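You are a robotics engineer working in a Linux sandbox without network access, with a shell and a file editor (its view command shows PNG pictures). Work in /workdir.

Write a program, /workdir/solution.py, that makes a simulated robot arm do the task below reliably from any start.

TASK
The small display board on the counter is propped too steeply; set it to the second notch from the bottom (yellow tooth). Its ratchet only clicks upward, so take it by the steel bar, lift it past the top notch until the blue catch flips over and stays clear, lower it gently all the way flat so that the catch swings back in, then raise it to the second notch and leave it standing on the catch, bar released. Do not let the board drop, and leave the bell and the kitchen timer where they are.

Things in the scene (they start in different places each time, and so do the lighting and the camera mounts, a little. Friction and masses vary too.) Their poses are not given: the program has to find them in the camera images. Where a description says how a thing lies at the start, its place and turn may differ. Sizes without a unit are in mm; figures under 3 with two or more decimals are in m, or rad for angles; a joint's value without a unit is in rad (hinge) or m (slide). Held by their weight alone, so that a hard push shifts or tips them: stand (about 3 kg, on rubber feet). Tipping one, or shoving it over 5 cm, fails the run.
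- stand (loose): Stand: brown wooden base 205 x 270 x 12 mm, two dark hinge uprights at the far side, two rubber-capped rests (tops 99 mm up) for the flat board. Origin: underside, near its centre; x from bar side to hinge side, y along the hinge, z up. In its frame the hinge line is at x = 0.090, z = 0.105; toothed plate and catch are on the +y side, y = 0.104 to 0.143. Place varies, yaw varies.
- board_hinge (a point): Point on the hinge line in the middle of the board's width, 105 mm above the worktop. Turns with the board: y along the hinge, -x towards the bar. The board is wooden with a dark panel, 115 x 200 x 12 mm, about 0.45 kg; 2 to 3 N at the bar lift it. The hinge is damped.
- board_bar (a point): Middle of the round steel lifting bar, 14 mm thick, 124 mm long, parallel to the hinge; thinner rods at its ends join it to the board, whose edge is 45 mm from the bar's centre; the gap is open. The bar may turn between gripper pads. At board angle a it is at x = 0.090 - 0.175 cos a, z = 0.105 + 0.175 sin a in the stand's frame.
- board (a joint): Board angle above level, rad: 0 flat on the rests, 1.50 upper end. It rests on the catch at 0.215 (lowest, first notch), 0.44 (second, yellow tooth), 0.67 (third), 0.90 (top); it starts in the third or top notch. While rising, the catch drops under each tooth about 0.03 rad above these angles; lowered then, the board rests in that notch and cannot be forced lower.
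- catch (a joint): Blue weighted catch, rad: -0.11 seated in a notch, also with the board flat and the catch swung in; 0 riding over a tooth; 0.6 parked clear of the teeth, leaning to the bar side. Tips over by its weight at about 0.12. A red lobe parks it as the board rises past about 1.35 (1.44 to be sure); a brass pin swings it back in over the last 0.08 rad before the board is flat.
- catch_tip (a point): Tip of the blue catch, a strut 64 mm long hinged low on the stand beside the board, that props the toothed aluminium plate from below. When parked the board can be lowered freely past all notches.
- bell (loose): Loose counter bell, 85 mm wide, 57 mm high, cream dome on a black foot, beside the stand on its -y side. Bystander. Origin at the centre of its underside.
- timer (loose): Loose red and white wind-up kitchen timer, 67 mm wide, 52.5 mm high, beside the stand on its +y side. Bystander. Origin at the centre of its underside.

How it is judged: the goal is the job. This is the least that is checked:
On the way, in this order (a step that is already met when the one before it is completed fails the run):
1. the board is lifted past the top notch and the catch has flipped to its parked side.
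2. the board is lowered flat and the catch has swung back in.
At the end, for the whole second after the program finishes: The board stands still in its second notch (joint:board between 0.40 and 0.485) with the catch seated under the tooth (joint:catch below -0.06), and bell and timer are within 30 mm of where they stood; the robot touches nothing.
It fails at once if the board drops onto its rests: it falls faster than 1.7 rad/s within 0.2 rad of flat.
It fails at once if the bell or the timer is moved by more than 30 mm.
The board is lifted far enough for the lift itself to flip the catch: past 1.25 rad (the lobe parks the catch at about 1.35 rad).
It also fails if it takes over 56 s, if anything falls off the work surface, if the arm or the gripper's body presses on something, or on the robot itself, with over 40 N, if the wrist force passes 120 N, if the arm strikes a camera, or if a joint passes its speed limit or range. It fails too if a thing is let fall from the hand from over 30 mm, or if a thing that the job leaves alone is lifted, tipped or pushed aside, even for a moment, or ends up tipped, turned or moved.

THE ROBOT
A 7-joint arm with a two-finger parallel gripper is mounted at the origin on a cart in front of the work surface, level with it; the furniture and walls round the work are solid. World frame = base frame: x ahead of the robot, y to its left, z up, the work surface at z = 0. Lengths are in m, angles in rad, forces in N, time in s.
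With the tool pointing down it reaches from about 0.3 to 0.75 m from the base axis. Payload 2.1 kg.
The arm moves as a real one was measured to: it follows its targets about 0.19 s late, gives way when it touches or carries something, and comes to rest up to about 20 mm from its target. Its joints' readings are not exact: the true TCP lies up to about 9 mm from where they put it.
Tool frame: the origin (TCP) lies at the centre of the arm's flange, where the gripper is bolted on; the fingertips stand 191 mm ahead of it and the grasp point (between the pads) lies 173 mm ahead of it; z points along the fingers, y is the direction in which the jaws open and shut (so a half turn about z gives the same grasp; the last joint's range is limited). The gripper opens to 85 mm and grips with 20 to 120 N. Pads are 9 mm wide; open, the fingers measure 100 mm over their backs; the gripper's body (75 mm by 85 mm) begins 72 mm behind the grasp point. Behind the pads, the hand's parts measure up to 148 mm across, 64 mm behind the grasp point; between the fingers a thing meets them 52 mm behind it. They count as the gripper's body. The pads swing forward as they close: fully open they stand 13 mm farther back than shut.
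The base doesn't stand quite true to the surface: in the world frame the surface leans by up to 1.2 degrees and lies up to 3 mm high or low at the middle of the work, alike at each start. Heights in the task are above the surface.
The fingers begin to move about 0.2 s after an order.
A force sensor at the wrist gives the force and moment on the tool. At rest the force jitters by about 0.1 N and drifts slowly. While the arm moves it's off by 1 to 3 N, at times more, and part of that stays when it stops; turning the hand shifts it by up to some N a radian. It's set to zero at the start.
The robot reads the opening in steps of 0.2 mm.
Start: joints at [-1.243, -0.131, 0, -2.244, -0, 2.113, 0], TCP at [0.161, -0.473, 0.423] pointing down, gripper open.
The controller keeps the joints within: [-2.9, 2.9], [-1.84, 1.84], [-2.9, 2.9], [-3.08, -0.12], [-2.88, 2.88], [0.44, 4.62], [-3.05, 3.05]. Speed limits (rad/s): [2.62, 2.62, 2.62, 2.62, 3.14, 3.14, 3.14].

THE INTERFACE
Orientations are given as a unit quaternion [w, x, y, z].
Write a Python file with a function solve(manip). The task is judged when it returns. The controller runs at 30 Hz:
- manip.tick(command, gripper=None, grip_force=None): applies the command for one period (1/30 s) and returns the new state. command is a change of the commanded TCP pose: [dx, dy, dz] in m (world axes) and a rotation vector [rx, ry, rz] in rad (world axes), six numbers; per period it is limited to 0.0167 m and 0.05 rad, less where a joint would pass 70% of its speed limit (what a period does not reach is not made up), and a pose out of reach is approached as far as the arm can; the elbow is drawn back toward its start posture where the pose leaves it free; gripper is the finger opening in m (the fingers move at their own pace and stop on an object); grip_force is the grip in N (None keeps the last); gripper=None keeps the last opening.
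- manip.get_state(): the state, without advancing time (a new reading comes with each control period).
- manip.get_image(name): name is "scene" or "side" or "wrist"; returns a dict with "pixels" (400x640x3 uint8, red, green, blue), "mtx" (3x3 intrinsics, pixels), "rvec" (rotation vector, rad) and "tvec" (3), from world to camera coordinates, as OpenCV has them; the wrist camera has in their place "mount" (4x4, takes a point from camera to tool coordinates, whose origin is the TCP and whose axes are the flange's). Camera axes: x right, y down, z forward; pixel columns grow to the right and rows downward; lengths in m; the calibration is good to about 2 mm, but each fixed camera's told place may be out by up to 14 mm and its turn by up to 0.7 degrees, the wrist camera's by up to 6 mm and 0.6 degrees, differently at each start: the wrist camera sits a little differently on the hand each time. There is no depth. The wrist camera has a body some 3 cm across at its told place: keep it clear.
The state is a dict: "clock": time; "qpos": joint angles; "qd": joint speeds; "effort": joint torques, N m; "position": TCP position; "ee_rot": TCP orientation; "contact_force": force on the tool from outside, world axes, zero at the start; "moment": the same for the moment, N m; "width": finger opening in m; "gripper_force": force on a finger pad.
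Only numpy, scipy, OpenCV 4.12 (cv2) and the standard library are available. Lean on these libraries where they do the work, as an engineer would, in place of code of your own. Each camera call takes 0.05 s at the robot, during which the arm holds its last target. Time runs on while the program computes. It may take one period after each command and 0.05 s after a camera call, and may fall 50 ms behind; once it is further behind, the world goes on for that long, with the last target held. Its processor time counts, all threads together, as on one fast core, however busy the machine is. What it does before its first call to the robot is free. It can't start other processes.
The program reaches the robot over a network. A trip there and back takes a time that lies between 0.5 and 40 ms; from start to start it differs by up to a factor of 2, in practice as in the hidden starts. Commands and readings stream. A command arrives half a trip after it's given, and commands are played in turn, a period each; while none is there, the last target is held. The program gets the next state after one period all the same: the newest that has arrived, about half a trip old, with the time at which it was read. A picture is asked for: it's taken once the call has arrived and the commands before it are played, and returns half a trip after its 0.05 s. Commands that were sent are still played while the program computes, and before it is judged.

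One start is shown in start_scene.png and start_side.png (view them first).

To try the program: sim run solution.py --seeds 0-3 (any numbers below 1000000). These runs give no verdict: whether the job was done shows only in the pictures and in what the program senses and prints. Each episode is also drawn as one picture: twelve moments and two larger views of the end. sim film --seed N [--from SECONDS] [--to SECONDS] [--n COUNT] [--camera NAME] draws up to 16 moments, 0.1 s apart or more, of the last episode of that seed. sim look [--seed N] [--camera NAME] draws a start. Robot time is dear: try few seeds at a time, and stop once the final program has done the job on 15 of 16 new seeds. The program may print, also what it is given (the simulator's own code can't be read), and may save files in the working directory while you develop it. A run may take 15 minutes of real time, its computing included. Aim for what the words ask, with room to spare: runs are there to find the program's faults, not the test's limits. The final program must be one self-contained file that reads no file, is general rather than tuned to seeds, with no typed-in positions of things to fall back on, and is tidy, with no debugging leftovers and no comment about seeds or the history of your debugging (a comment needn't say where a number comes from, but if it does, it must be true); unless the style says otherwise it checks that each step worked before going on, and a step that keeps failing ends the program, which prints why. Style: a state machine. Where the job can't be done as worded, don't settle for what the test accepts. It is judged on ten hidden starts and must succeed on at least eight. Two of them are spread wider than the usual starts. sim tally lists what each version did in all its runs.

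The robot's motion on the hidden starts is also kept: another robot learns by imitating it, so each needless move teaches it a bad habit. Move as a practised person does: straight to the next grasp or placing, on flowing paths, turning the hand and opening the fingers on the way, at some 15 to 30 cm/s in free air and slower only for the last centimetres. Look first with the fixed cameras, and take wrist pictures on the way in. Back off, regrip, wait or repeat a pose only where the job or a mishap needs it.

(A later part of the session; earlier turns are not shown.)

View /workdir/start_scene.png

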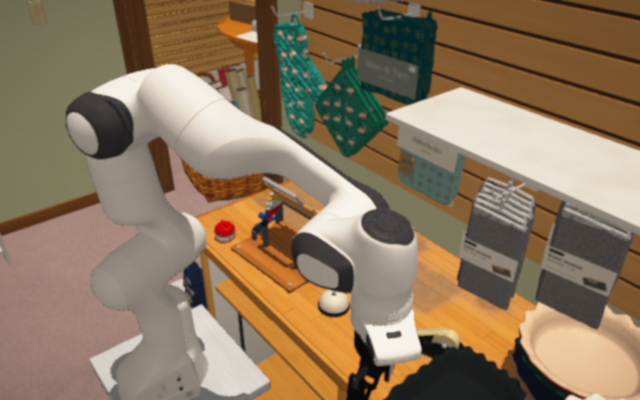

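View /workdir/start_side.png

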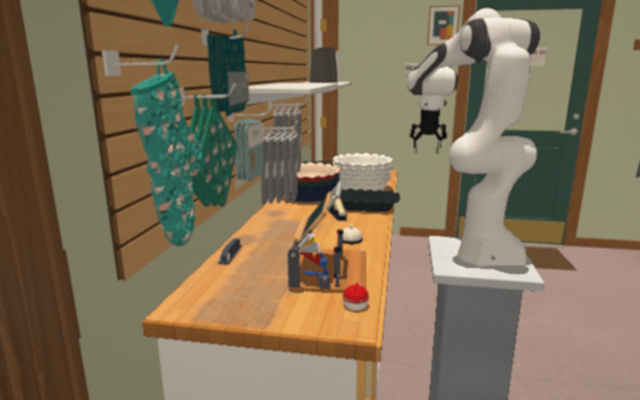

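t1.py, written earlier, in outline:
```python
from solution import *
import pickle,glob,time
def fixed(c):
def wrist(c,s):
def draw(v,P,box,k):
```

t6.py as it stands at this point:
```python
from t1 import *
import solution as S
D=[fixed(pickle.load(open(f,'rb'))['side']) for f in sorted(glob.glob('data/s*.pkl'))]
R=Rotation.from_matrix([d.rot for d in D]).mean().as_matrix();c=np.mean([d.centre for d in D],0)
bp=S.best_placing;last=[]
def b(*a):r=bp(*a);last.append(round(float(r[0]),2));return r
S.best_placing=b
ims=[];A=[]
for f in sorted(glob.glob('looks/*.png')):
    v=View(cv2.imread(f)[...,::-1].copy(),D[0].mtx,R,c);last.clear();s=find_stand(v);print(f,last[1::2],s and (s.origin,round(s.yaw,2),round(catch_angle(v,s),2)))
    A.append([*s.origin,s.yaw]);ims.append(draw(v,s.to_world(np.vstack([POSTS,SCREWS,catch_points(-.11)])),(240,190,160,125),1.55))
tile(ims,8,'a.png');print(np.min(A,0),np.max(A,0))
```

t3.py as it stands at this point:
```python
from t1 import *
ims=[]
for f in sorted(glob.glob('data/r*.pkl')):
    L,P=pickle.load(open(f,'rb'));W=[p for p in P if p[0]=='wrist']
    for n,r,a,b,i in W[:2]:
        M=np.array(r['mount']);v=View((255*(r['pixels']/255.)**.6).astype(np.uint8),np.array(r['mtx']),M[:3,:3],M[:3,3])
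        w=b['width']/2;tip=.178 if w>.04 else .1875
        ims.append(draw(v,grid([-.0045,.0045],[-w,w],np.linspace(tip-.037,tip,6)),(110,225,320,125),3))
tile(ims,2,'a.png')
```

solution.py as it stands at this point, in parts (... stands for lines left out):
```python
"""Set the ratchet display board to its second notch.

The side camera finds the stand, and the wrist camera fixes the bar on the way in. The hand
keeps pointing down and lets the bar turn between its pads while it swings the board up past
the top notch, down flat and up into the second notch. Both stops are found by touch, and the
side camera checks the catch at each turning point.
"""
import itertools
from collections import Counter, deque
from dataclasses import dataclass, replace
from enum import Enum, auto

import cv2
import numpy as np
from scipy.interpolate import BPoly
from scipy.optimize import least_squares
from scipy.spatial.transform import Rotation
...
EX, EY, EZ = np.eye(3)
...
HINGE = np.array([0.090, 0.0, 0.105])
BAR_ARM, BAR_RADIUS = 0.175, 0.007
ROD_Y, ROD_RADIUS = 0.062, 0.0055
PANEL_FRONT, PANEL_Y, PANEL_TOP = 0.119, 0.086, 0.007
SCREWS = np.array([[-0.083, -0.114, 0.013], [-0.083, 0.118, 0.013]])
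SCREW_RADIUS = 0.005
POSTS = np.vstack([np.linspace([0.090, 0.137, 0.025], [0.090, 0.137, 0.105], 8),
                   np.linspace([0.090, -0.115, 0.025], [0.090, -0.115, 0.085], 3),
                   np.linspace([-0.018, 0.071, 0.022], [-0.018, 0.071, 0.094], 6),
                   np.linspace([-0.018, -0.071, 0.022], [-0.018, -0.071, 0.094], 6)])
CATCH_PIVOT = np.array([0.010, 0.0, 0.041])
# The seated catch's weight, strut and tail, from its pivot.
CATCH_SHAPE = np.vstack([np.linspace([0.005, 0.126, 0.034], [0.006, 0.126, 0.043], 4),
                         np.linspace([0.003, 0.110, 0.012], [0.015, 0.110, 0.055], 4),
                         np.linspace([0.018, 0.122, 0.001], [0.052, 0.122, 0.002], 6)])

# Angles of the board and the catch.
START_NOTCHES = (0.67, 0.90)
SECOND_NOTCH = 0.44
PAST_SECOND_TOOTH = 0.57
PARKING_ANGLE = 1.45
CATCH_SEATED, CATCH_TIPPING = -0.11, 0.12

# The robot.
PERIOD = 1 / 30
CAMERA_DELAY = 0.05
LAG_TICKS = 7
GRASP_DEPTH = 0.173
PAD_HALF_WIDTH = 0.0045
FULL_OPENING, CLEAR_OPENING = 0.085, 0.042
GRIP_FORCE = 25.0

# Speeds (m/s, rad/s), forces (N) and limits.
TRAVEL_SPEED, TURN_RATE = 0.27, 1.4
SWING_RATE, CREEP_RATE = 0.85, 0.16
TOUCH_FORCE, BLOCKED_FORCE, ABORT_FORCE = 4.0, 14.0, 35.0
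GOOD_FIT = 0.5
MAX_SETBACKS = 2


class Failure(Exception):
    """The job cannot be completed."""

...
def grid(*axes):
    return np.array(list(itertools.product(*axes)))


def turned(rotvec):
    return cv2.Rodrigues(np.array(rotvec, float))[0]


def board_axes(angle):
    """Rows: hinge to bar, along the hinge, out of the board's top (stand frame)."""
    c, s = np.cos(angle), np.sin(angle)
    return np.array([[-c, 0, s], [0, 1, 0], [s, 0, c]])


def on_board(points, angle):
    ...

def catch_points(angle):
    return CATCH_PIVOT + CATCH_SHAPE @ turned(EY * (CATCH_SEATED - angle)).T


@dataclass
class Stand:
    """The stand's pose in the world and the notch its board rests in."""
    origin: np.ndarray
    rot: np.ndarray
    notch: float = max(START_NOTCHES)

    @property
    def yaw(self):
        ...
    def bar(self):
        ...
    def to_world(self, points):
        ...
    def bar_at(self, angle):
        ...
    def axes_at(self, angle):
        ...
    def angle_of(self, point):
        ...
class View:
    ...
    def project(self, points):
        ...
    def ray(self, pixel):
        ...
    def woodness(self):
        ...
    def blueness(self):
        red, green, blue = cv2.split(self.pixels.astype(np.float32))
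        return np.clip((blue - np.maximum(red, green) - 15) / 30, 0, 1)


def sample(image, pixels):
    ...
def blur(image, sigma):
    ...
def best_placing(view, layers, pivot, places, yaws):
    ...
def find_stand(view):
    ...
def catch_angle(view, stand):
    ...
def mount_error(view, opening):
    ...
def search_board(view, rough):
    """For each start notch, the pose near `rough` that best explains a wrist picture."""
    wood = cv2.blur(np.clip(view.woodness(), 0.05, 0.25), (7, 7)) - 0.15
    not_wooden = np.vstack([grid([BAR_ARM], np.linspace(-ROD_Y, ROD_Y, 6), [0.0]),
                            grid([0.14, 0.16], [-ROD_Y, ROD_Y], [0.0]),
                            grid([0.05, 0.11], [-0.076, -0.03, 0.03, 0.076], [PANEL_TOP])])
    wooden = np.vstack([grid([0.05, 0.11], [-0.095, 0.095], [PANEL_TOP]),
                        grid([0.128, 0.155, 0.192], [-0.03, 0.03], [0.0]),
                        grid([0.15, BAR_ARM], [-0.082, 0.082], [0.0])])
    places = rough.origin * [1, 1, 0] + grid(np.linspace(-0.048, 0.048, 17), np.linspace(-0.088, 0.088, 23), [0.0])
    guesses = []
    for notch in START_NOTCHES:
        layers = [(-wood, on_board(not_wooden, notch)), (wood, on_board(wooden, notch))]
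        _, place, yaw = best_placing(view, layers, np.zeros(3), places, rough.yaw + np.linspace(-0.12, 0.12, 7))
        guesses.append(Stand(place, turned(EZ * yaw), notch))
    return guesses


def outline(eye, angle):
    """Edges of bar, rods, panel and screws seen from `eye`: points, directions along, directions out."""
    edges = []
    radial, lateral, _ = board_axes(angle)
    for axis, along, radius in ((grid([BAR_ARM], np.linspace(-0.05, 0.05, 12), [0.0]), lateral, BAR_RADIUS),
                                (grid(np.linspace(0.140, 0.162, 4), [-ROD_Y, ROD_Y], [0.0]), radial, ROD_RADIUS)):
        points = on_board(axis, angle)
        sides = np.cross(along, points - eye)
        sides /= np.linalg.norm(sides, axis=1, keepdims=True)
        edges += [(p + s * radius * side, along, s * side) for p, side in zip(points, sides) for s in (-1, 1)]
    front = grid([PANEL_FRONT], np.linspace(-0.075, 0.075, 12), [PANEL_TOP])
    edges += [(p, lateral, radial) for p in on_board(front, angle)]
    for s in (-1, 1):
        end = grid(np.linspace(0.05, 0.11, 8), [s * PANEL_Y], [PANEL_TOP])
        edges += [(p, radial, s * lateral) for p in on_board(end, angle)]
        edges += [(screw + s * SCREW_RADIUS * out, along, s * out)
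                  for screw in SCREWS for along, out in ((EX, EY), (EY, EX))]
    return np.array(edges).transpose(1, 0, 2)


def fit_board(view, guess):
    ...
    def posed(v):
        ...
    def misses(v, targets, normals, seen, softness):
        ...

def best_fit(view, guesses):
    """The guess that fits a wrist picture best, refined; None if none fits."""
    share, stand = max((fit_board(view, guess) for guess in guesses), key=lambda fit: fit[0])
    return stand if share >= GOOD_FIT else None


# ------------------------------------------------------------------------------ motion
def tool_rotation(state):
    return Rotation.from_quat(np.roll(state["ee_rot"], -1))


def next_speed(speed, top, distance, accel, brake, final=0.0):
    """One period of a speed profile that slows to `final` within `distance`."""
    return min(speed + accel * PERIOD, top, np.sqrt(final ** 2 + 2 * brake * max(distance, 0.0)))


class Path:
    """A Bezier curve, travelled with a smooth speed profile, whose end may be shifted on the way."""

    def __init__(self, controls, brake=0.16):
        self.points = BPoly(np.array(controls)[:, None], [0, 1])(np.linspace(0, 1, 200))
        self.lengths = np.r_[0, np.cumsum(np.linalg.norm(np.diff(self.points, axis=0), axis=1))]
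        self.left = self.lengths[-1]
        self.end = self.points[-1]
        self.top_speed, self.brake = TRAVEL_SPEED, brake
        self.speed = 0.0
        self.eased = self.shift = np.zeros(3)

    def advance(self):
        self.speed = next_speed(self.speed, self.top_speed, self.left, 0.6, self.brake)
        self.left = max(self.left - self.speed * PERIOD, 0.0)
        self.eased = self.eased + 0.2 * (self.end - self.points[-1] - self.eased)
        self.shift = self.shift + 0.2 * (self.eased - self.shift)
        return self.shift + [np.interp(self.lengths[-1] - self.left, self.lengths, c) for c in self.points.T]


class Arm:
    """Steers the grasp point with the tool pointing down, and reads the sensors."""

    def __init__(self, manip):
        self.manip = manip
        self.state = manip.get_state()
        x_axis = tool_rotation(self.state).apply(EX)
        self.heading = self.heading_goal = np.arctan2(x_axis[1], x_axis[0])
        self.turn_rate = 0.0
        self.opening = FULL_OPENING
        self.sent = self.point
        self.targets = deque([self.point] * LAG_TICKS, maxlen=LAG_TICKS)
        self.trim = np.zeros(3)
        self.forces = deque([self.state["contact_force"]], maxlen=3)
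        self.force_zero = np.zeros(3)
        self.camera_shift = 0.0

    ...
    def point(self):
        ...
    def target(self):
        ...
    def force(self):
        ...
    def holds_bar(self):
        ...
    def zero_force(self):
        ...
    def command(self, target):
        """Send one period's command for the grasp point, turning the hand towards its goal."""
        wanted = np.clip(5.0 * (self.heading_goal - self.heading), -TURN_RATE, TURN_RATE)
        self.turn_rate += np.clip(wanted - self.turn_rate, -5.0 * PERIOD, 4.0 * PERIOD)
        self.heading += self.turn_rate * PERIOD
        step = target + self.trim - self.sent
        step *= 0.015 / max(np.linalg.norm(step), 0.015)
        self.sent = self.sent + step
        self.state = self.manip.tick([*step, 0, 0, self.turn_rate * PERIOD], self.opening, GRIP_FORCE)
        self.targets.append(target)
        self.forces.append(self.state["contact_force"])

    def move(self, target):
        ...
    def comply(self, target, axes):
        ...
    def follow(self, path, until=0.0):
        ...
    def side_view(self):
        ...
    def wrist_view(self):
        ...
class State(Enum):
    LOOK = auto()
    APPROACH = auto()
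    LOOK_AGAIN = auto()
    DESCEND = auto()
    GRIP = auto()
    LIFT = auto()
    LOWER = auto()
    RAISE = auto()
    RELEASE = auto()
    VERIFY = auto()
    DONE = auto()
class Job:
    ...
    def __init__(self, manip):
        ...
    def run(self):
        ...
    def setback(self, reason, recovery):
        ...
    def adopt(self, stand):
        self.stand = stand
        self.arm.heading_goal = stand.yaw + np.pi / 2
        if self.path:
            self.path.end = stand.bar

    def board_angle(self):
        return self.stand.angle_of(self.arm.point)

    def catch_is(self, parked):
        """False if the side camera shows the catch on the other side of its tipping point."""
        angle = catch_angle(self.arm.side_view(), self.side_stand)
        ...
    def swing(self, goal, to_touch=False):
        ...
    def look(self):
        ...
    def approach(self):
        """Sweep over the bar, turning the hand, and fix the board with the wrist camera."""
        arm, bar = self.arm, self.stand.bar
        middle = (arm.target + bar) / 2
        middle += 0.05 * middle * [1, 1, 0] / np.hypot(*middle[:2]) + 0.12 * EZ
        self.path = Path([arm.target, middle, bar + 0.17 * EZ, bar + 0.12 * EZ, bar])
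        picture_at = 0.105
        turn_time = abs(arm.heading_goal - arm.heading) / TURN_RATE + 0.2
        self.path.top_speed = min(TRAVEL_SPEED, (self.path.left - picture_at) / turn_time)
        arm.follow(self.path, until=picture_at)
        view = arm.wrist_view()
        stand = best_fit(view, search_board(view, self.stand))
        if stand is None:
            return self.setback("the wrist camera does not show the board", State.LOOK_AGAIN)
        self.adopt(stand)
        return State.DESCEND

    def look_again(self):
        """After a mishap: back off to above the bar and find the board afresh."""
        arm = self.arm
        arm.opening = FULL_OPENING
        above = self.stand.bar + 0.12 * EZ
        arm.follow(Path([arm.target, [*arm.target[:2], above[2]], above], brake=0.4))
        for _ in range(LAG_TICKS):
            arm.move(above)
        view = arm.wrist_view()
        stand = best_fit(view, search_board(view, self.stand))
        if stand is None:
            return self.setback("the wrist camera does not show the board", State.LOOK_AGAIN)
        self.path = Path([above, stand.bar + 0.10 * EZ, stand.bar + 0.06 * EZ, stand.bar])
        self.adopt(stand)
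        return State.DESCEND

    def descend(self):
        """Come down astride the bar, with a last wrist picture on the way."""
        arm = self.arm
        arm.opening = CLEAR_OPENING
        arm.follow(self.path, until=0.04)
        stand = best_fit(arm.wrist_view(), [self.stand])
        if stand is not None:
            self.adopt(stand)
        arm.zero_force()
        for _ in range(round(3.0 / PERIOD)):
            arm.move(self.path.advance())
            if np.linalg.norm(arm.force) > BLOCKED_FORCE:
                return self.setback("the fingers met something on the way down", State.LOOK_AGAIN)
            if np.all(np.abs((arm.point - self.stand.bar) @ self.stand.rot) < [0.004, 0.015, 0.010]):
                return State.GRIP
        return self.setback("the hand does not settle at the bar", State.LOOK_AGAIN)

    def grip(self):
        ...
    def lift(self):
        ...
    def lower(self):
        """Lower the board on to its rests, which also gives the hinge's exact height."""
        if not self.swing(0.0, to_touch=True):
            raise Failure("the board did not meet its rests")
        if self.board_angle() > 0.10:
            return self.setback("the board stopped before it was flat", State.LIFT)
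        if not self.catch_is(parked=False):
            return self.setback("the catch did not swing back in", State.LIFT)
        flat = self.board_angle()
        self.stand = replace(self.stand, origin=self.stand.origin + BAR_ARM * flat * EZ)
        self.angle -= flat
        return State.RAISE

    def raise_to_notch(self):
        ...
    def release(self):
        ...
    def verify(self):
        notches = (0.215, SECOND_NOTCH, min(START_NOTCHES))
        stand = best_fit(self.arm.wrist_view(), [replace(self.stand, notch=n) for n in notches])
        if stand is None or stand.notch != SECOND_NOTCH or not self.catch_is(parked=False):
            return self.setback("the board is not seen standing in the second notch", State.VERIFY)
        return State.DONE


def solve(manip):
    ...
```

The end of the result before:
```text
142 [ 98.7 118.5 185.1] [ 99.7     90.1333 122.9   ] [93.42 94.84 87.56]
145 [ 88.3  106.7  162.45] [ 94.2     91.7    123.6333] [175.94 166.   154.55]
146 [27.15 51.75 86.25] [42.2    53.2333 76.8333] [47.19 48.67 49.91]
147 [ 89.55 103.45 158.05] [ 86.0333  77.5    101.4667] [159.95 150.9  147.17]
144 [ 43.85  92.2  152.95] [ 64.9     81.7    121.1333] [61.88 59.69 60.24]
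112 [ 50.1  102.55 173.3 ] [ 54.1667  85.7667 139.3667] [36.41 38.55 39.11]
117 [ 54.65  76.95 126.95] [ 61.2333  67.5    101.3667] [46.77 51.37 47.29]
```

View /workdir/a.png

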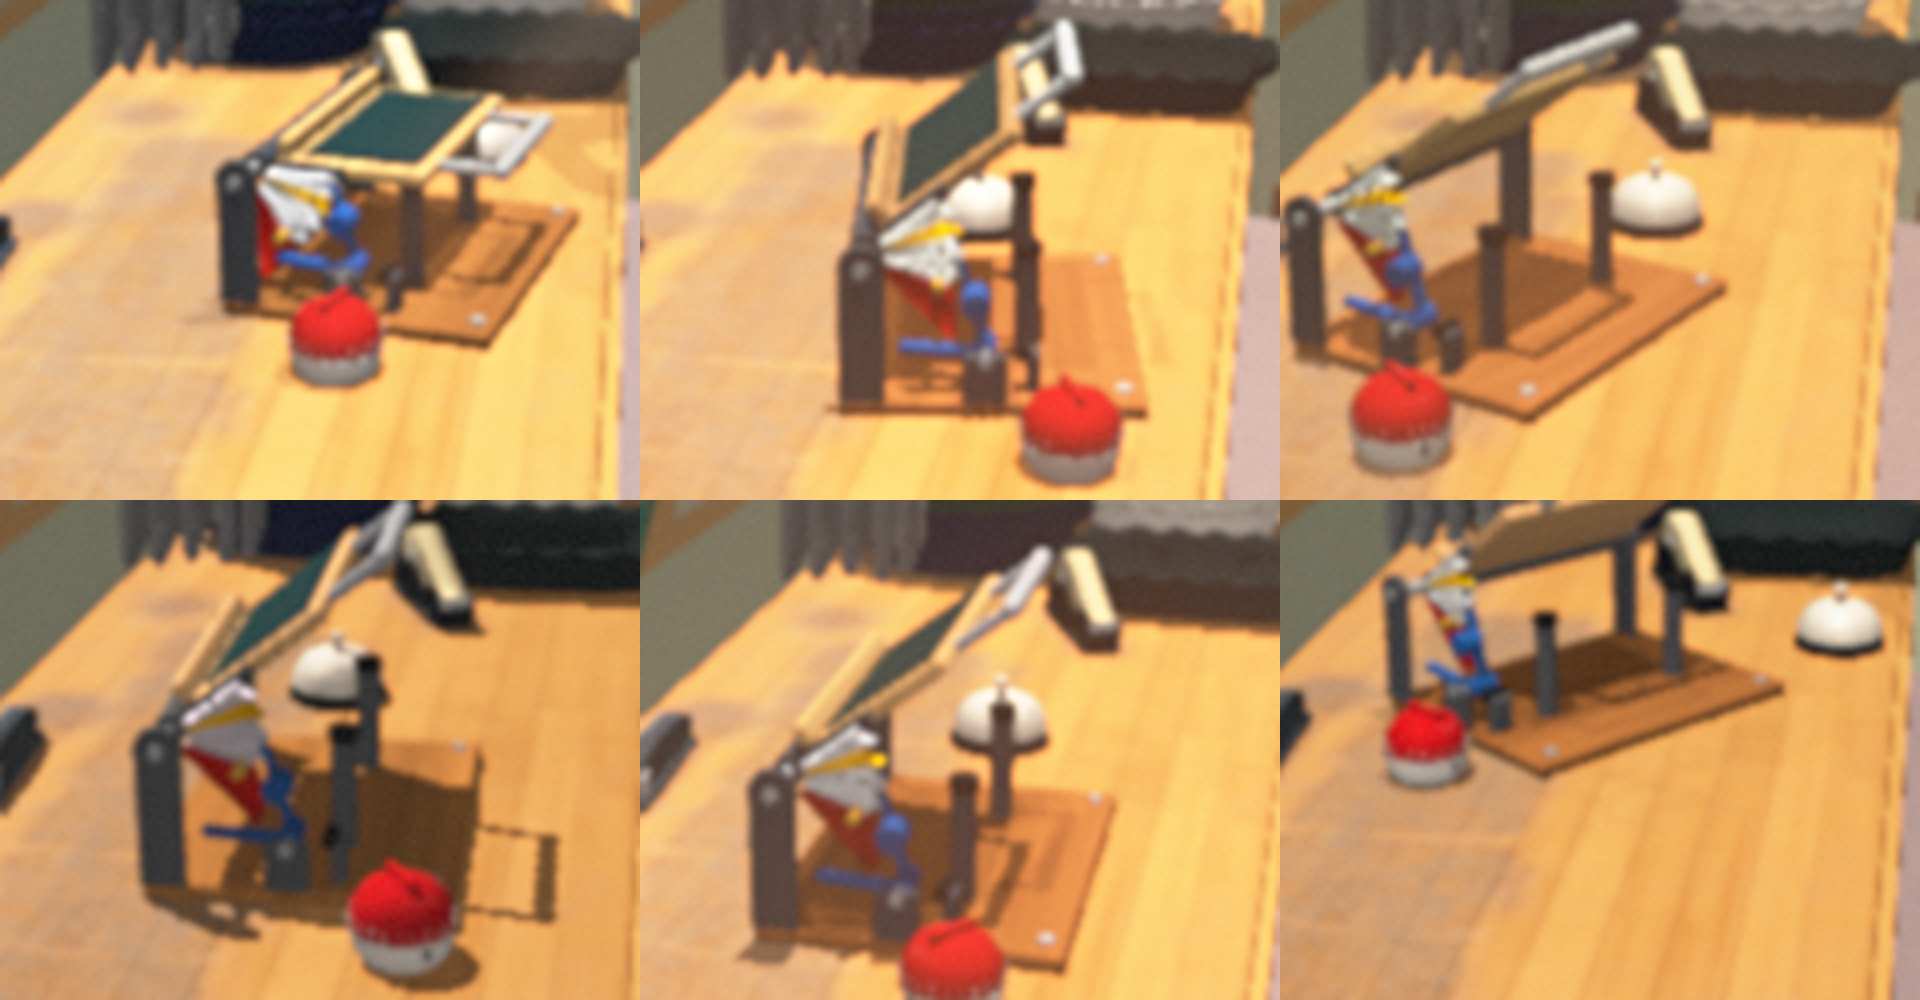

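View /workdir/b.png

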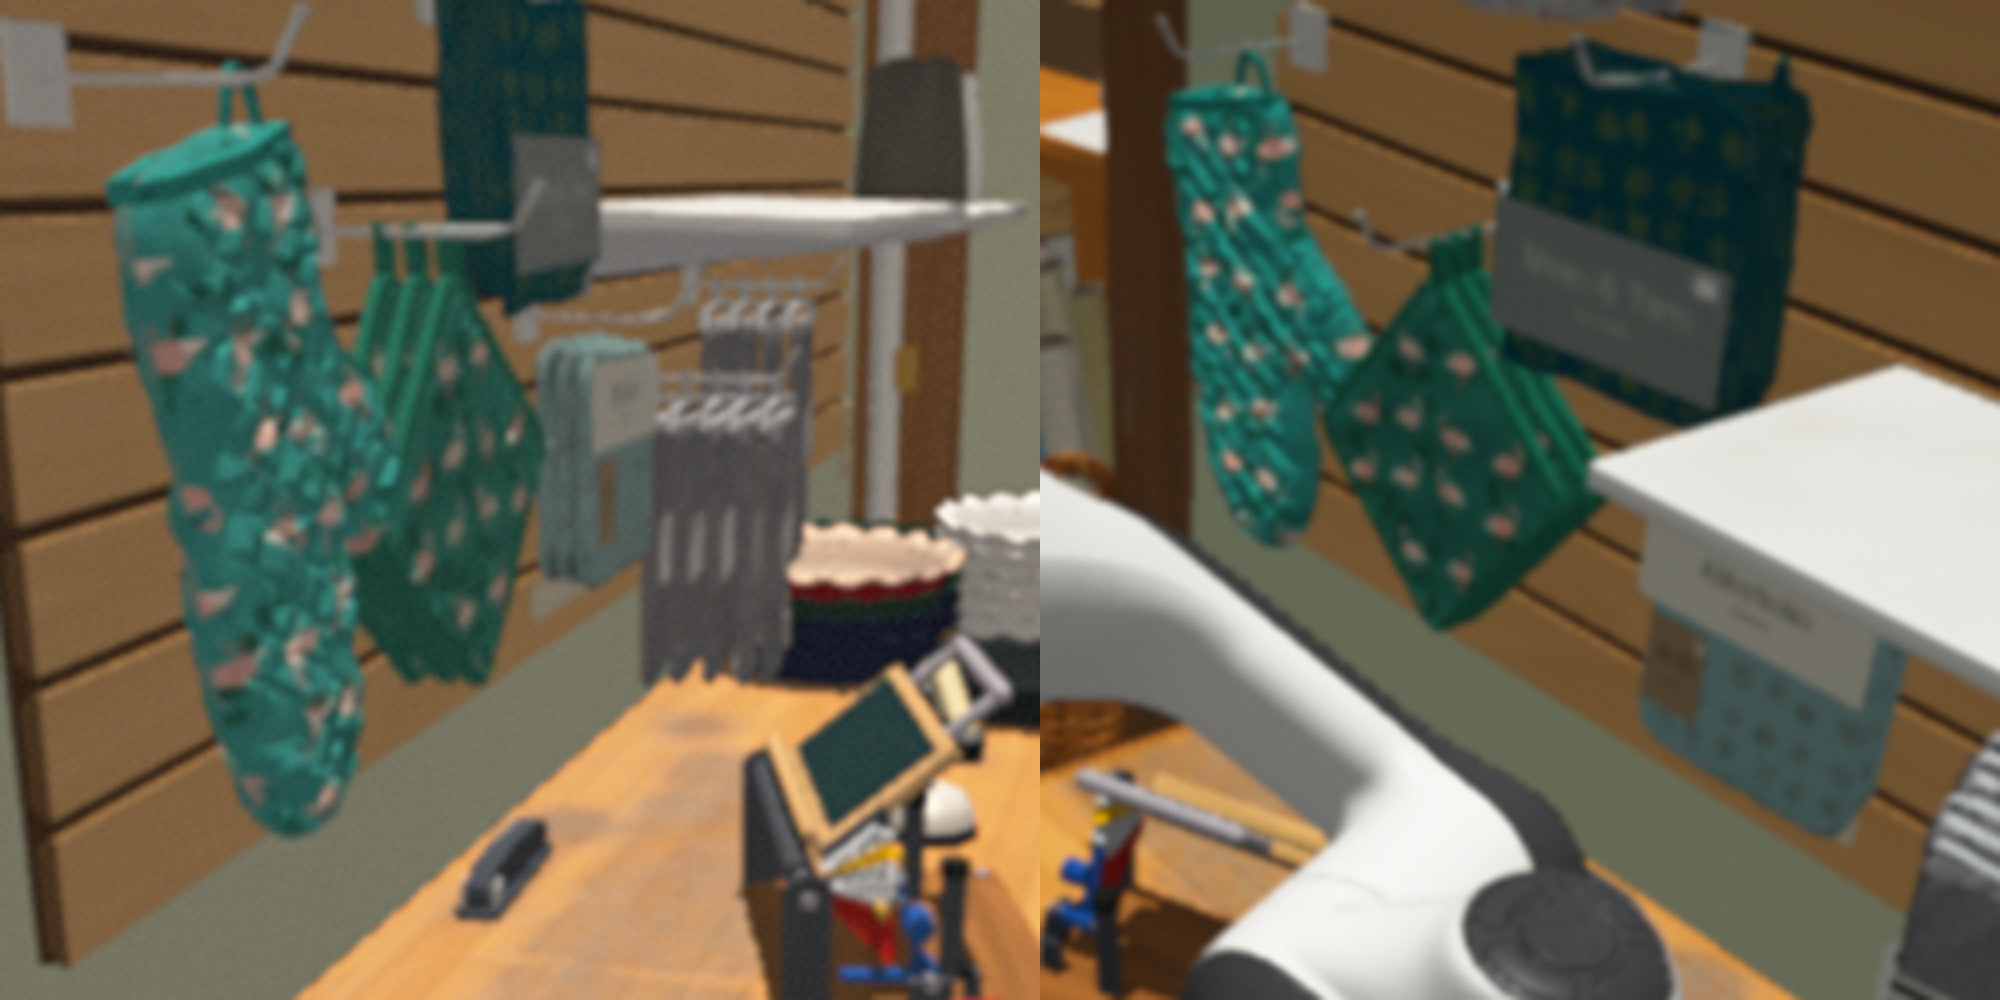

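```bash
cd /workdir; cat > t8.py <<'E'
from t1 import *
D=[pickle.load(open(f,'rb')) for f in sorted(glob.glob('data/s*.pkl'))]
def tri(rs):
    A=0;B=0
    for o,d in rs:
        d=d/np.linalg.norm(d);M=np.eye(3)-np.outer(d,d);A=A+M;B=B+M@o
    p=np.linalg.solve(A,B);return p,[round(np.linalg.norm(np.cross(p-o,d/np.linalg.norm(d))),4) for o,d in rs]
a,b=fixed(D[3]['side']),fixed(D[3]['scene'])
def T(s,c):return tri([(a.centre,a.ray((110+s[0]/4,20+s[1]/4))),(b.centre,b.ray((250+(c[0]-1040)/4,c[1]/4)))])
for u in(800,830,860,890):print('shelf',u,T((u,212),(1592,462)))
print('peg1',T((303,8),(1160,18)),'peg2',T((540,185),(1358,212)),'pot',T((540,440),(1600,490)),'towel',T((598,150),(1728,275)),T((515,140),(1497,200)),'potbot',T((480,680),(1440,628)))
for z in(.48,.5,.52,.54):print([b.centre+r*(z-b.centre[2])/r[2] for r in(b.ray((388,115.5)),b.ray((465,91)),b.ray((490,174)))])
ims=[]
for d in D[:6]:
    v=fixed(d['side']);ims.append(draw(v,grid([.5,.55,.6],[-.12],[.51]),(240,45,130,60),7))
tile(ims,2,'a.png')
E
python3 t8.py
```

View /workdir/a.png

```text
shelf 800 (array([ 0.5859, -0.0388,  0.5047]), [np.float64(0.0189), np.float64(0.0189)])
shelf 830 (array([ 0.5681, -0.0548,  0.51  ]), [np.float64(0.0138), np.float64(0.0138)])
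shelf 860 (array([ 0.55  , -0.0711,  0.5154]), [np.float64(0.0085), np.float64(0.0085)])
shelf 890 (array([ 0.5316, -0.0874,  0.5209]), [np.float64(0.0032), np.float64(0.0032)])
peg1 (array([0.6831, 0.5681, 0.5991]), [np.float64(0.0086), np.float64(0.0086)]) peg2 (array([0.6725, 0.3031, 0.5269]), [np.float64(0.008), np.float64(0.008)]) pot (array([0.7491, 0.1222, 0.3573]), [np.float64(0.0031), np.float64(0.0031)]) towel (array([0.7369, 0.0188, 0.5548]), [np.float64(0.0062), np.float64(0.0062)]) (array([0.7223, 0.217 , 0.5522]), [np.float64(0.0097), np.float64(0.0097)]) potbot (array([0.7348, 0.2577, 0.2017]), [np.float64(0.0079), np.float64(0.0079)])
[array([ 0.5896, -0.0282,  0.48  ]), array([ 0.8564, -0.0281,  0.48  ]), array([ 0.5728, -0.3374,  0.48  ])]
[array([ 0.5583, -0.0594,  0.5   ]), array([ 0.8152, -0.0594,  0.5   ]), array([ 0.5421, -0.3571,  0.5   ])]
[array([ 0.527 , -0.0907,  0.52  ]), array([ 0.7739, -0.0907,  0.52  ]), array([ 0.5115, -0.3769,  0.52  ])]
[array([ 0.4957, -0.122 ,  0.54  ]), array([ 0.7327, -0.122 ,  0.54  ]), array([ 0.4808, -0.3967,  0.54  ])]
```

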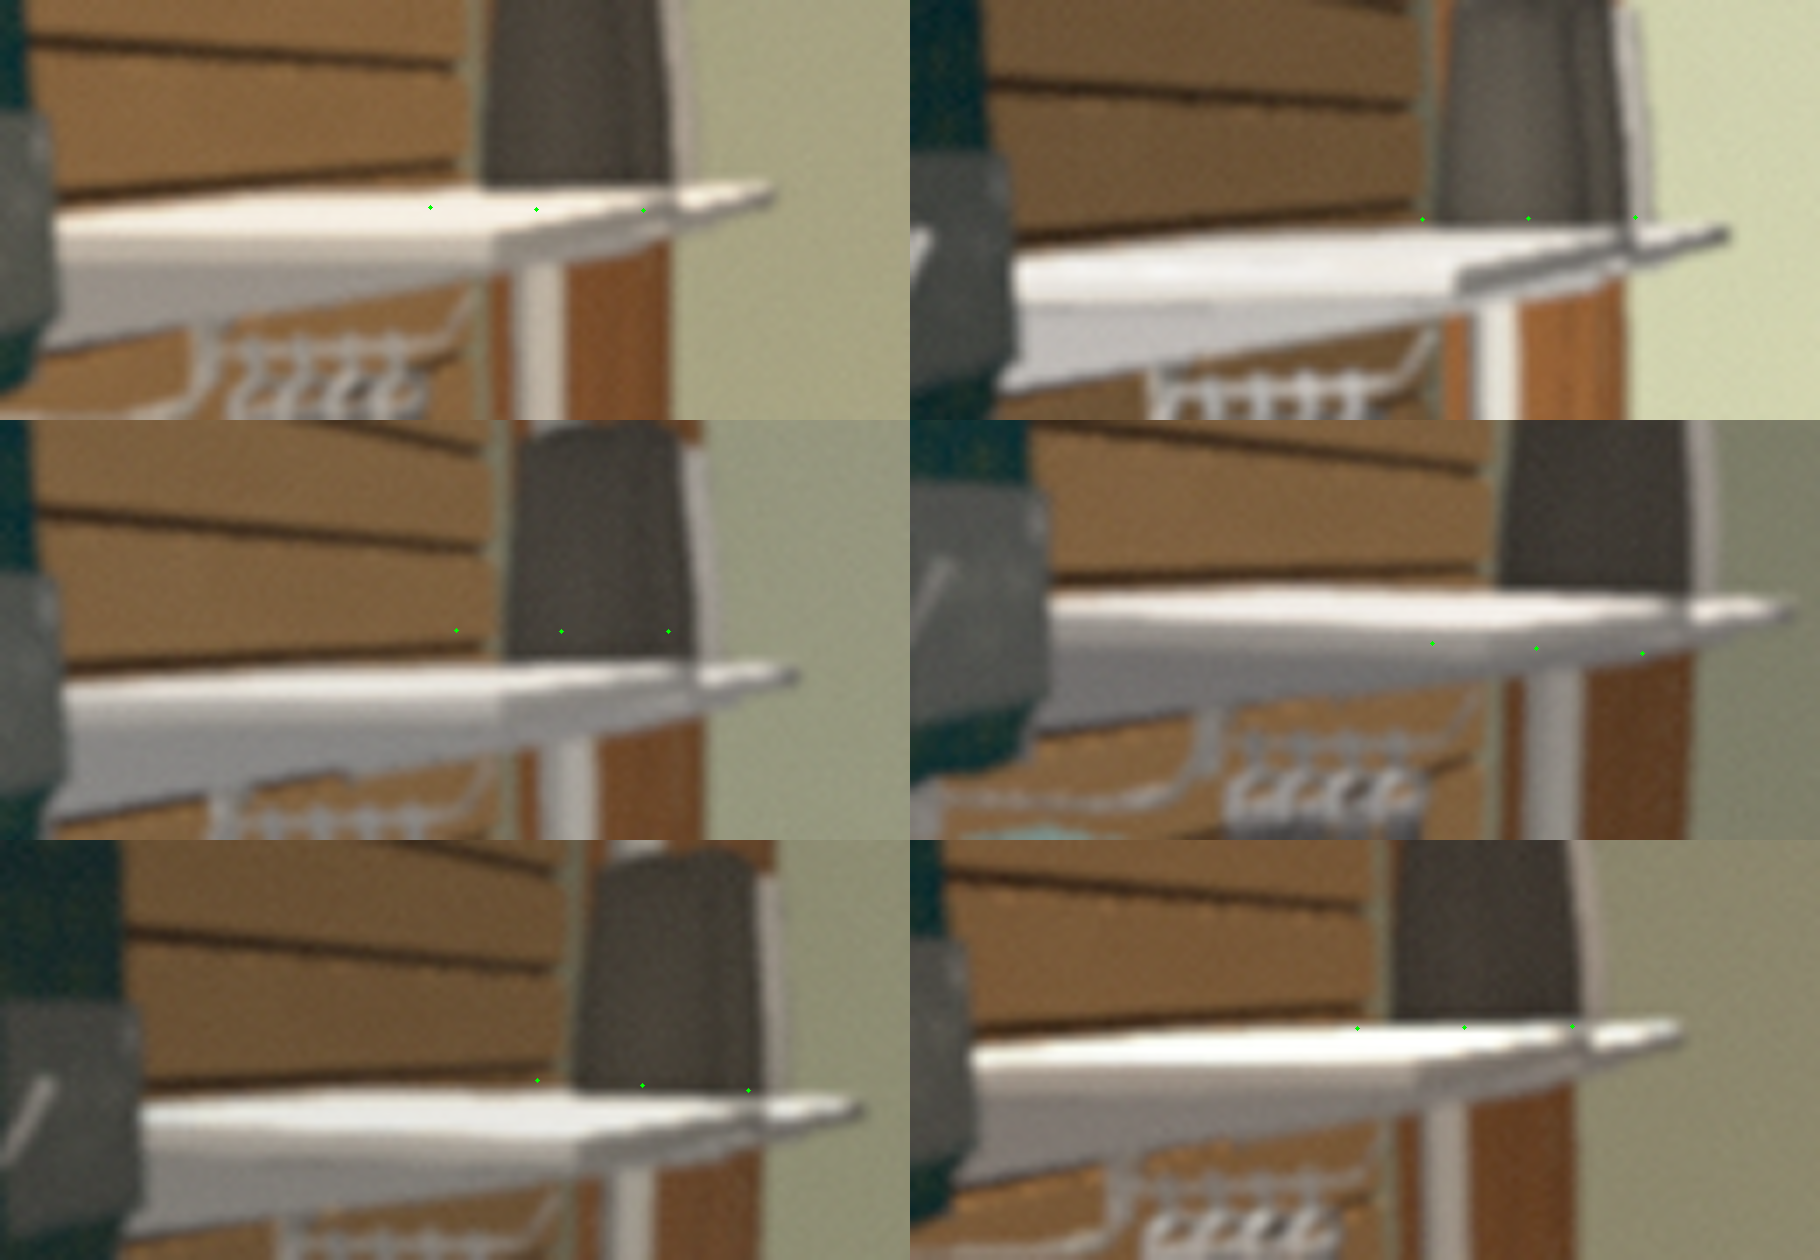

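```bash
cd /workdir; python3 - <<'E'
s=open('solution.py').read()
def rep(a,b):
    global s
    assert s.count(a)==1,a
    s=s.replace(a,b)
def between(a,b,new):
    global s
    i=s.index(a);j=s.index(b,i);s=s[:i]+new+s[j:]
rep('''The hand
keeps pointing down and lets the bar turn between its pads while it swings the board up past
the top notch, down flat and up into the second notch. Both stops are found by touch, and the
side camera checks the catch at each turning point.''','''The hand
points down, leaning only to keep the wrist off the wall's fittings, and lets the bar turn
between its pads while it swings the board up past the top notch, down flat and up into the
second notch. The rests and the notch are found by touch; the side camera checks the catch.''')
rep('''START_NOTCHES = (0.67, 0.90)
SECOND_NOTCH = 0.44
''','''FLAT, FIRST_NOTCH, SECOND_NOTCH, THIRD_NOTCH, TOP_NOTCH = RESTING_ANGLES = 0.0, 0.215, 0.44, 0.67, 0.90
''')
rep('''GRIP_FORCE = 25.0
''','''GRIP_FORCE = 25.0
# A shelf overhangs the counter on the right and pegs stick out further left. The wrist,
# WRIST_DEPTH behind the grasp point, keeps its x below a limit that depends on y.
WRIST_DEPTH, MAX_LEAN = 0.24, 0.7
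WRIST_LIMIT_Y, WRIST_LIMIT_X = (0.0, 0.12), (0.49, 0.58)
PASSING_RADIUS = 0.36
''')
rep("GOOD_FIT = 0.5","FAIR_FIT, SURE_FIT = 0.5, 0.75")
rep("notch: float = max(START_NOTCHES)","notch: float = TOP_NOTCH")
rep("and the notch its board rests in","and the angle its board rests at")
rep('''        red, green, blue = cv2.split(self.pixels.astype(np.float32))
        return np.clip((blue - np.maximum(red, green) - 15) / 30, 0, 1)''','''        """1 on the catch and 0 on all round it, in dim or warm light too."""
        red, green, blue = cv2.split(self.pixels.astype(np.float32))
        excess = (blue - np.maximum(green, red - 15)) / (blue + green + 40)
        return np.clip((excess - 0.04) / 0.07, 0, 1)''')
rep('"""For each start notch, the pose near `rough` that best explains a wrist picture."""','"""For each resting angle, the pose near `rough` that best explains a wrist picture; best first."""')
between("    guesses = []\n","def outline",'''    yaws = rough.yaw + np.linspace(-0.1, 0.1, 5)
    found = []
    for notch in RESTING_ANGLES:
        layers = [(-wood, on_board(not_wooden, notch)), (wood, on_board(wooden, notch))]
        score, place, yaw = best_placing(view, layers, np.zeros(3), places, yaws)
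        found.append((score, Stand(place, turned(EZ * yaw), notch)))
    return [stand for _, stand in sorted(found, key=lambda f: -f[0])]


''')
between("    share, stand = max((fit_board","# ------------------------------------------------------------------------------ motion",'''    best, best_share = None, FAIR_FIT
    for guess in guesses:
        share, stand = fit_board(view, guess)
        if share > best_share:
            best, best_share = stand, share
        if share > SURE_FIT:
            break
    return best


''')
between("class Path:","class Arm:",'''def hand_rotation(heading, lean):
    """Fingers down, tool x along `heading`, and the wrist leaning back about that axis."""
    return Rotation.from_euler("xz", [np.pi + lean, heading])


def lean_at(point, heading):
    """The least lean that keeps the wrist within its limit with the grasp point at `point`."""
    beyond = point[0] - np.interp(point[1], WRIST_LIMIT_Y, WRIST_LIMIT_X)
    return np.arcsin(np.clip(beyond / (WRIST_DEPTH * max(np.sin(heading), 0.6)), 0.0, np.sin(MAX_LEAN)))


class Path:
    """A Bezier curve, travelled with a smooth speed profile."""

    def __init__(self, controls, brake=0.16):
        self.top_speed, self.brake = TRAVEL_SPEED, brake
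        self.speed = 0.0
        self.lay(controls)

    def lay(self, controls):
        self.points = BPoly(np.array(controls)[:, None], [0, 1])(np.linspace(0, 1, 200))
        self.lengths = np.r_[0, np.cumsum(np.linalg.norm(np.diff(self.points, axis=0), axis=1))]
        self.left = self.lengths[-1]

    def point(self, ahead=0.0):
        return np.array([np.interp(self.lengths[-1] - self.left + ahead, self.lengths, c) for c in self.points.T])

    def advance(self):
        self.speed = next_speed(self.speed, self.top_speed, self.left, 0.6, self.brake)
        self.left = max(self.left - self.speed * PERIOD, 0.0)
        return self.point()

    def redirect(self, end):
        """Bend the rest of the way, without a kink, so that it comes straight down on `end`."""
        here = self.point()
        drop = (here[2] - end[2]) * EZ
        self.lay([here, self.point(ahead=0.15 * self.left), end + 0.75 * drop, end + 0.5 * drop, end])


''')
rep('"""Steers the grasp point with the tool pointing down, and reads the sensors."""','"""Steers the grasp point and the hand\'s heading, and reads the sensors."""')
rep("        self.sent = self.point\n","        self.sent_point, self.sent_rotation = self.point, hand_rotation(self.heading, 0.0)\n")
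between("        step = target + self.trim - self.sent\n","        self.targets.append",'''        rotation = hand_rotation(self.heading, lean_at(target, self.heading))
        turn = shortened((rotation * self.sent_rotation.inv()).as_rotvec(), 0.049)
        rotation = Rotation.from_rotvec(turn) * self.sent_rotation
        swept = rotation.apply(EZ * GRASP_DEPTH) - self.sent_rotation.apply(EZ * GRASP_DEPTH)
        step = shortened(target + self.trim - self.sent_point - swept, 0.015)
        self.sent_point, self.sent_rotation = self.sent_point + step + swept, rotation
        self.state = self.manip.tick([*step, *turn], self.opening, GRIP_FORCE)
''')
rep("def board_axes",'''def shortened(vector, limit):
    return vector * limit / max(np.linalg.norm(vector), limit)


def board_axes''')
rep('''        if self.path:
            self.path.end = stand.bar
''','''        if self.path:
            self.path.redirect(stand.bar)

    def under_way(self, guesses):
        """Hand out the guesses one a period, so that fitting them does not halt the hand."""
        for guess in guesses:
            self.arm.move(self.path.advance())
            yield guess
''')
rep('''        middle += 0.05 * middle * [1, 1, 0] / np.hypot(*middle[:2]) + 0.12 * EZ
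''','''        middle = [*(middle[:2] * PASSING_RADIUS / np.hypot(*middle[:2])), middle[2] + 0.12]
''')
rep("picture_at = 0.105","picture_at = 0.115")
rep('''        stand = best_fit(view, search_board(view, self.stand))
        if stand is None:
            return self.setback("the wrist camera does not show the board", State.LOOK_AGAIN)
        self.adopt''','''        stand = best_fit(view, self.under_way(search_board(view, self.stand)))
        if stand is None:
            return self.setback("the wrist camera does not show the board", State.LOOK_AGAIN)
        self.adopt''')
rep('''        arm.opening = FULL_OPENING
        above = self.stand.bar + 0.12 * EZ
''','''        arm.opening = CLEAR_OPENING
        above = self.stand.bar_at(TOP_NOTCH) + 0.10 * EZ
''')
rep("Path([above, stand.bar + 0.10 * EZ, stand.bar + 0.06 * EZ, stand.bar])","Path([above, stand.bar])")
rep("arm.follow(self.path, until=0.04)","arm.follow(self.path, until=0.035)")
rep("self.swing(0.0, to_touch=True)","self.swing(FLAT, to_touch=True)")
rep("notches = (0.215, SECOND_NOTCH, min(START_NOTCHES))","notches = (SECOND_NOTCH, FIRST_NOTCH, THIRD_NOTCH)")
open('solution.py','w').write(s)
E
python3 t6.py | sed 's/np.float64//g' | cut -c1-110
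cat > t9.py <<'E'
from t1 import *
for f in sorted(glob.glob('data/r*.pkl')):
    L,P=pickle.load(open(f,'rb'));Sd=[fixed(p[1]) for p in P if p[0]=='side'];st=find_stand(Sd[0]);o=[]
    for v in Sd:
        an=np.arange(-0.25, 0.8, 0.05);sc=sample(blur(v.blueness(),1.),v.project(st.to_world(np.array([catch_points(a) for a in an])))).mean(1);o.append('%.2f:%.2f/%.2f'%(an[sc.argmax()],sc[an<.12].max(),sc[an>.12].max()))
    n,r,a,b,i=[p for p in P if p[0]=='wrist'][0];v=wrist(r,a);t=time.process_time();g=search_board(v,st);t=time.process_time()-t
    print(f,*o,[(x.notch,round(float(fit_board(v,x)[0]),2)) for x in g],round(t,3))
print(hand_rotation(np.pi/2,.3).apply(EZ))
E
python3 t9.py
```

```text
looks/100.png [1.02, 0.54, 1.83] (array([0.535 , 0.1532, 0.0004]), (-0.65), (-0.15))
looks/101.png [1.15, 1.55] (array([ 0.5649,  0.2386, -0.0401]), (0.55), (-0.1))
looks/102.png [1.48] (array([ 0.5069,  0.2609, -0.0083]), (0.28), (-0.1))
looks/103.png [1.14, 1.44] (array([ 0.4475,  0.0398, -0.0129]), (-0.2), (-0.1))
looks/104.png [1.19, 1.81] (array([0.5344, 0.1716, 0.0038]), (-0.48), (-0.15))
looks/105.png [1.04, 1.81] (array([ 0.5314,  0.281 , -0.0193]), (-0.02), (-0.15))
looks/106.png [1.07, 1.74] (array([ 0.4414,  0.1257, -0.0045]), (0.02), (-0.1))
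looks/107.png [1.28, 1.54] (array([ 0.4339,  0.0395, -0.0399]), (0.11), (-0.1))
looks/108.png [1.16, 1.75] (array([ 0.5182,  0.2172, -0.0193]), (0.12), (-0.1))
looks/109.png [1.19, 0.87, 1.94] (array([ 0.5264,  0.2599, -0.012 ]), (-0.02), (-0.1))
looks/110.png [0.87, 1.72] (array([ 0.5311,  0.2015, -0.015 ]), (0.12), (-0.15))
looks/111.png [1.13, 1.7] (array([ 0.4499,  0.0163, -0.0148]), (-0.35), (-0.1))
looks/112.png [1.16, 0.8, 1.97] (array([ 0.5193,  0.1884, -0.0046]), (-0.22), (-0.1))
looks/113.png [1.11, 1.73] (array([ 0.4601,  0.0229, -0.0092]), (-0.25), (-0.1))
looks/114.png [1.24, 1.63] (array([0.436 , 0.1771, 0.0098]), (0.2), (-0.1))
looks/115.png [1.53] (array([ 0.536 ,  0.285 , -0.0116]), (0.25), (-0.15))
looks/116.png [1.34, 1.71] (array([0.4295, 0.141 , 0.0108]), (0.03), (-0.1))
looks/117.png [0.56, 1.48] (array([0.4473, 0.199 , 0.0011]), (0.25), (-0.1))
looks/118.png [1.23, 1.91] (array([ 0.5907,  0.244 , -0.0062]), (-0.15), (-0.1))
looks/119.png [0.7, 2.02] (array([ 0.5581,  0.1247, -0.0168]), (-0.63), (-0.1))
looks/120.png [1.12, 0.53, 1.83] (array([0.5032, 0.1148, 0.0004]), (-0.22), (-0.15))
looks/121.png [1.25, 1.83] (array([ 0.5735,  0.1835, -0.0314]), (-0.05), (-0.1))
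looks/122.png [1.14, 1.7] (array([ 0.453 , -0.0213, -0.0024]), (-0.3), (-0.1))
looks/123.png [1.27, 1.82] (array([ 0.5673,  0.1954, -0.0034]), (-0.27), (-0.15))
looks/124.png [1.56] (array([0.5472, 0.2821, 0.0117]), (0.43), (-0.15))
looks/125.png [1.08, 1.89] (array([ 0.5421,  0.2899, -0.0002]), (-0.0), (-0.1))
looks/126.png [1.13, 1.62] (array([ 0.4459,  0.1492, -0.0183]), (0.37), (-0.1))
looks/127.png [1.25, 0.58, 1.41] (array([ 0.4511,  0.1824, -0.0011]), (0.3), (-0.1))
looks/128.png [1.11, 2.01] (array([ 0.4948,  0.2864, -0.0259]), (-0.18), (-0.1))
looks/129.png [1.47] (array([ 0.5913,  0.1744, -0.0252]), (0.25), (-0.15))
looks/130.png [1.69] (array([0.4916, 0.0184, 0.0098]), (-0.52), (-0.1))
looks/131.png [1.08, 1.94] (array([ 0.5455,  0.1418, -0.0031]), (-0.5), (-0.15))
looks/132.png [0.48, 1.56] (array([ 0.571 ,  0.1792, -0.0046]), (0.2), (-0.15))
looks/133.png [1.23, 1.85] (array([0.5615, 0.2608, 0.0088]), (-0.07), (-0.1))
looks/134.png [1.25, 1.57] (array([ 0.4514,  0.0684, -0.0384]), (0.05), (-0.1))
looks/135.png [0.96, 1.4] (array([0.4805, 0.2944, 0.0078]), (0.68), (-0.1))
looks/136.png [1.08, 0.9, 1.9] (array([ 0.55  ,  0.1361, -0.0008]), (-0.2), (-0.1))
looks/137.png [1.46] (array([0.5358, 0.1768, 0.012 ]), (-0.03), (-0.1))
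looks/138.png [0.82, 0.77, 1.64] (array([ 0.5068,  0.1916, -0.0289]), (0.5), (-0.1))
looks/139.png [1.15, 1.62] (array([ 0.4503,  0.2231, -0.0242]), (0.17), (-0.1))
looks/140.png [1.22, 1.75] (array([ 0.4411,  0.0787, -0.0147]), (-0.17), (-0.15))
looks/141.png [0.68, 1.99] (array([0.4651, 0.217 , 0.    ]), (-0.52), (-0.15))
looks/142.png [1.22] (array([ 0.4742,  0.1713, -0.0125]), (0.18), (-0.1))
looks/143.png [1.16, 1.79] (array([ 0.4948,  0.1768, -0.0147]), (0.07), (-0.1))
looks/144.png [1.81] (array([ 0.545 , -0.0273,  0.0067]), (-0.65), (-0.1))
looks/145.png [1.39] (array([ 0.5573,  0.172 , -0.0118]), (-0.38), (-0.1))
looks/146.png [1.18, 1.55] (array([ 0.4949,  0.1754, -0.0059]), (0.05), (-0.1))
looks/147.png [1.31] (array([ 0.4927,  0.233 , -0.0142]), (-0.02), (-0.1))
[ 0.4295 -0.0273 -0.0401 -0.65  ] [0.5913 0.2944 0.012  0.68  ]
data/r499973.pkl -0.15:0.90/0.32 0.60:0.04/0.88 -0.15:0.91/0.33 -0.15:0.90/0.33 [(0.67, 0.88), (0.44, 0.32), (0.9, 0.33), (0.215, 0.39), (0.0, 0.18)] 0.016
data/r509509.pkl -0.15:0.95/0.43 0.60:0.03/0.89 -0.15:0.93/0.43 -0.10:0.94/0.47 -0.15:0.94/0.39 -0.15:0.95/0.41 [(0.9, 0.88), (0.67, 0.36), (0.0, 0.14), (0.44, 0.14), (0.215, 0.16)] 0.015
data/r517105.pkl -0.10:0.93/0.28 0.60:0.20/0.90 -0.10:0.96/0.43 -0.10:0.95/0.41 [(0.67, 0.91), (0.44, 0.34), (0.9, 0.26), (0.215, 0.37), (0.0, 0.32)] 0.013
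data/r522367.pkl -0.10:0.89/0.22 0.55:0.03/0.83 -0.15:0.90/0.16 -0.15:0.90/0.15 [(0.67, 0.95), (0.44, 0.34), (0.9, 0.45), (0.215, 0.38), (0.0, 0.37)] 0.014
data/r546003.pkl -0.10:0.94/0.43 0.60:0.04/0.91 -0.10:0.94/0.47 -0.10:0.95/0.47 [(0.67, 0.83), (0.44, 0.33), (0.9, 0.43), (0.215, 0.37), (0.0, 0.39)] 0.012
[-0.2955  0.     -0.9553]
```

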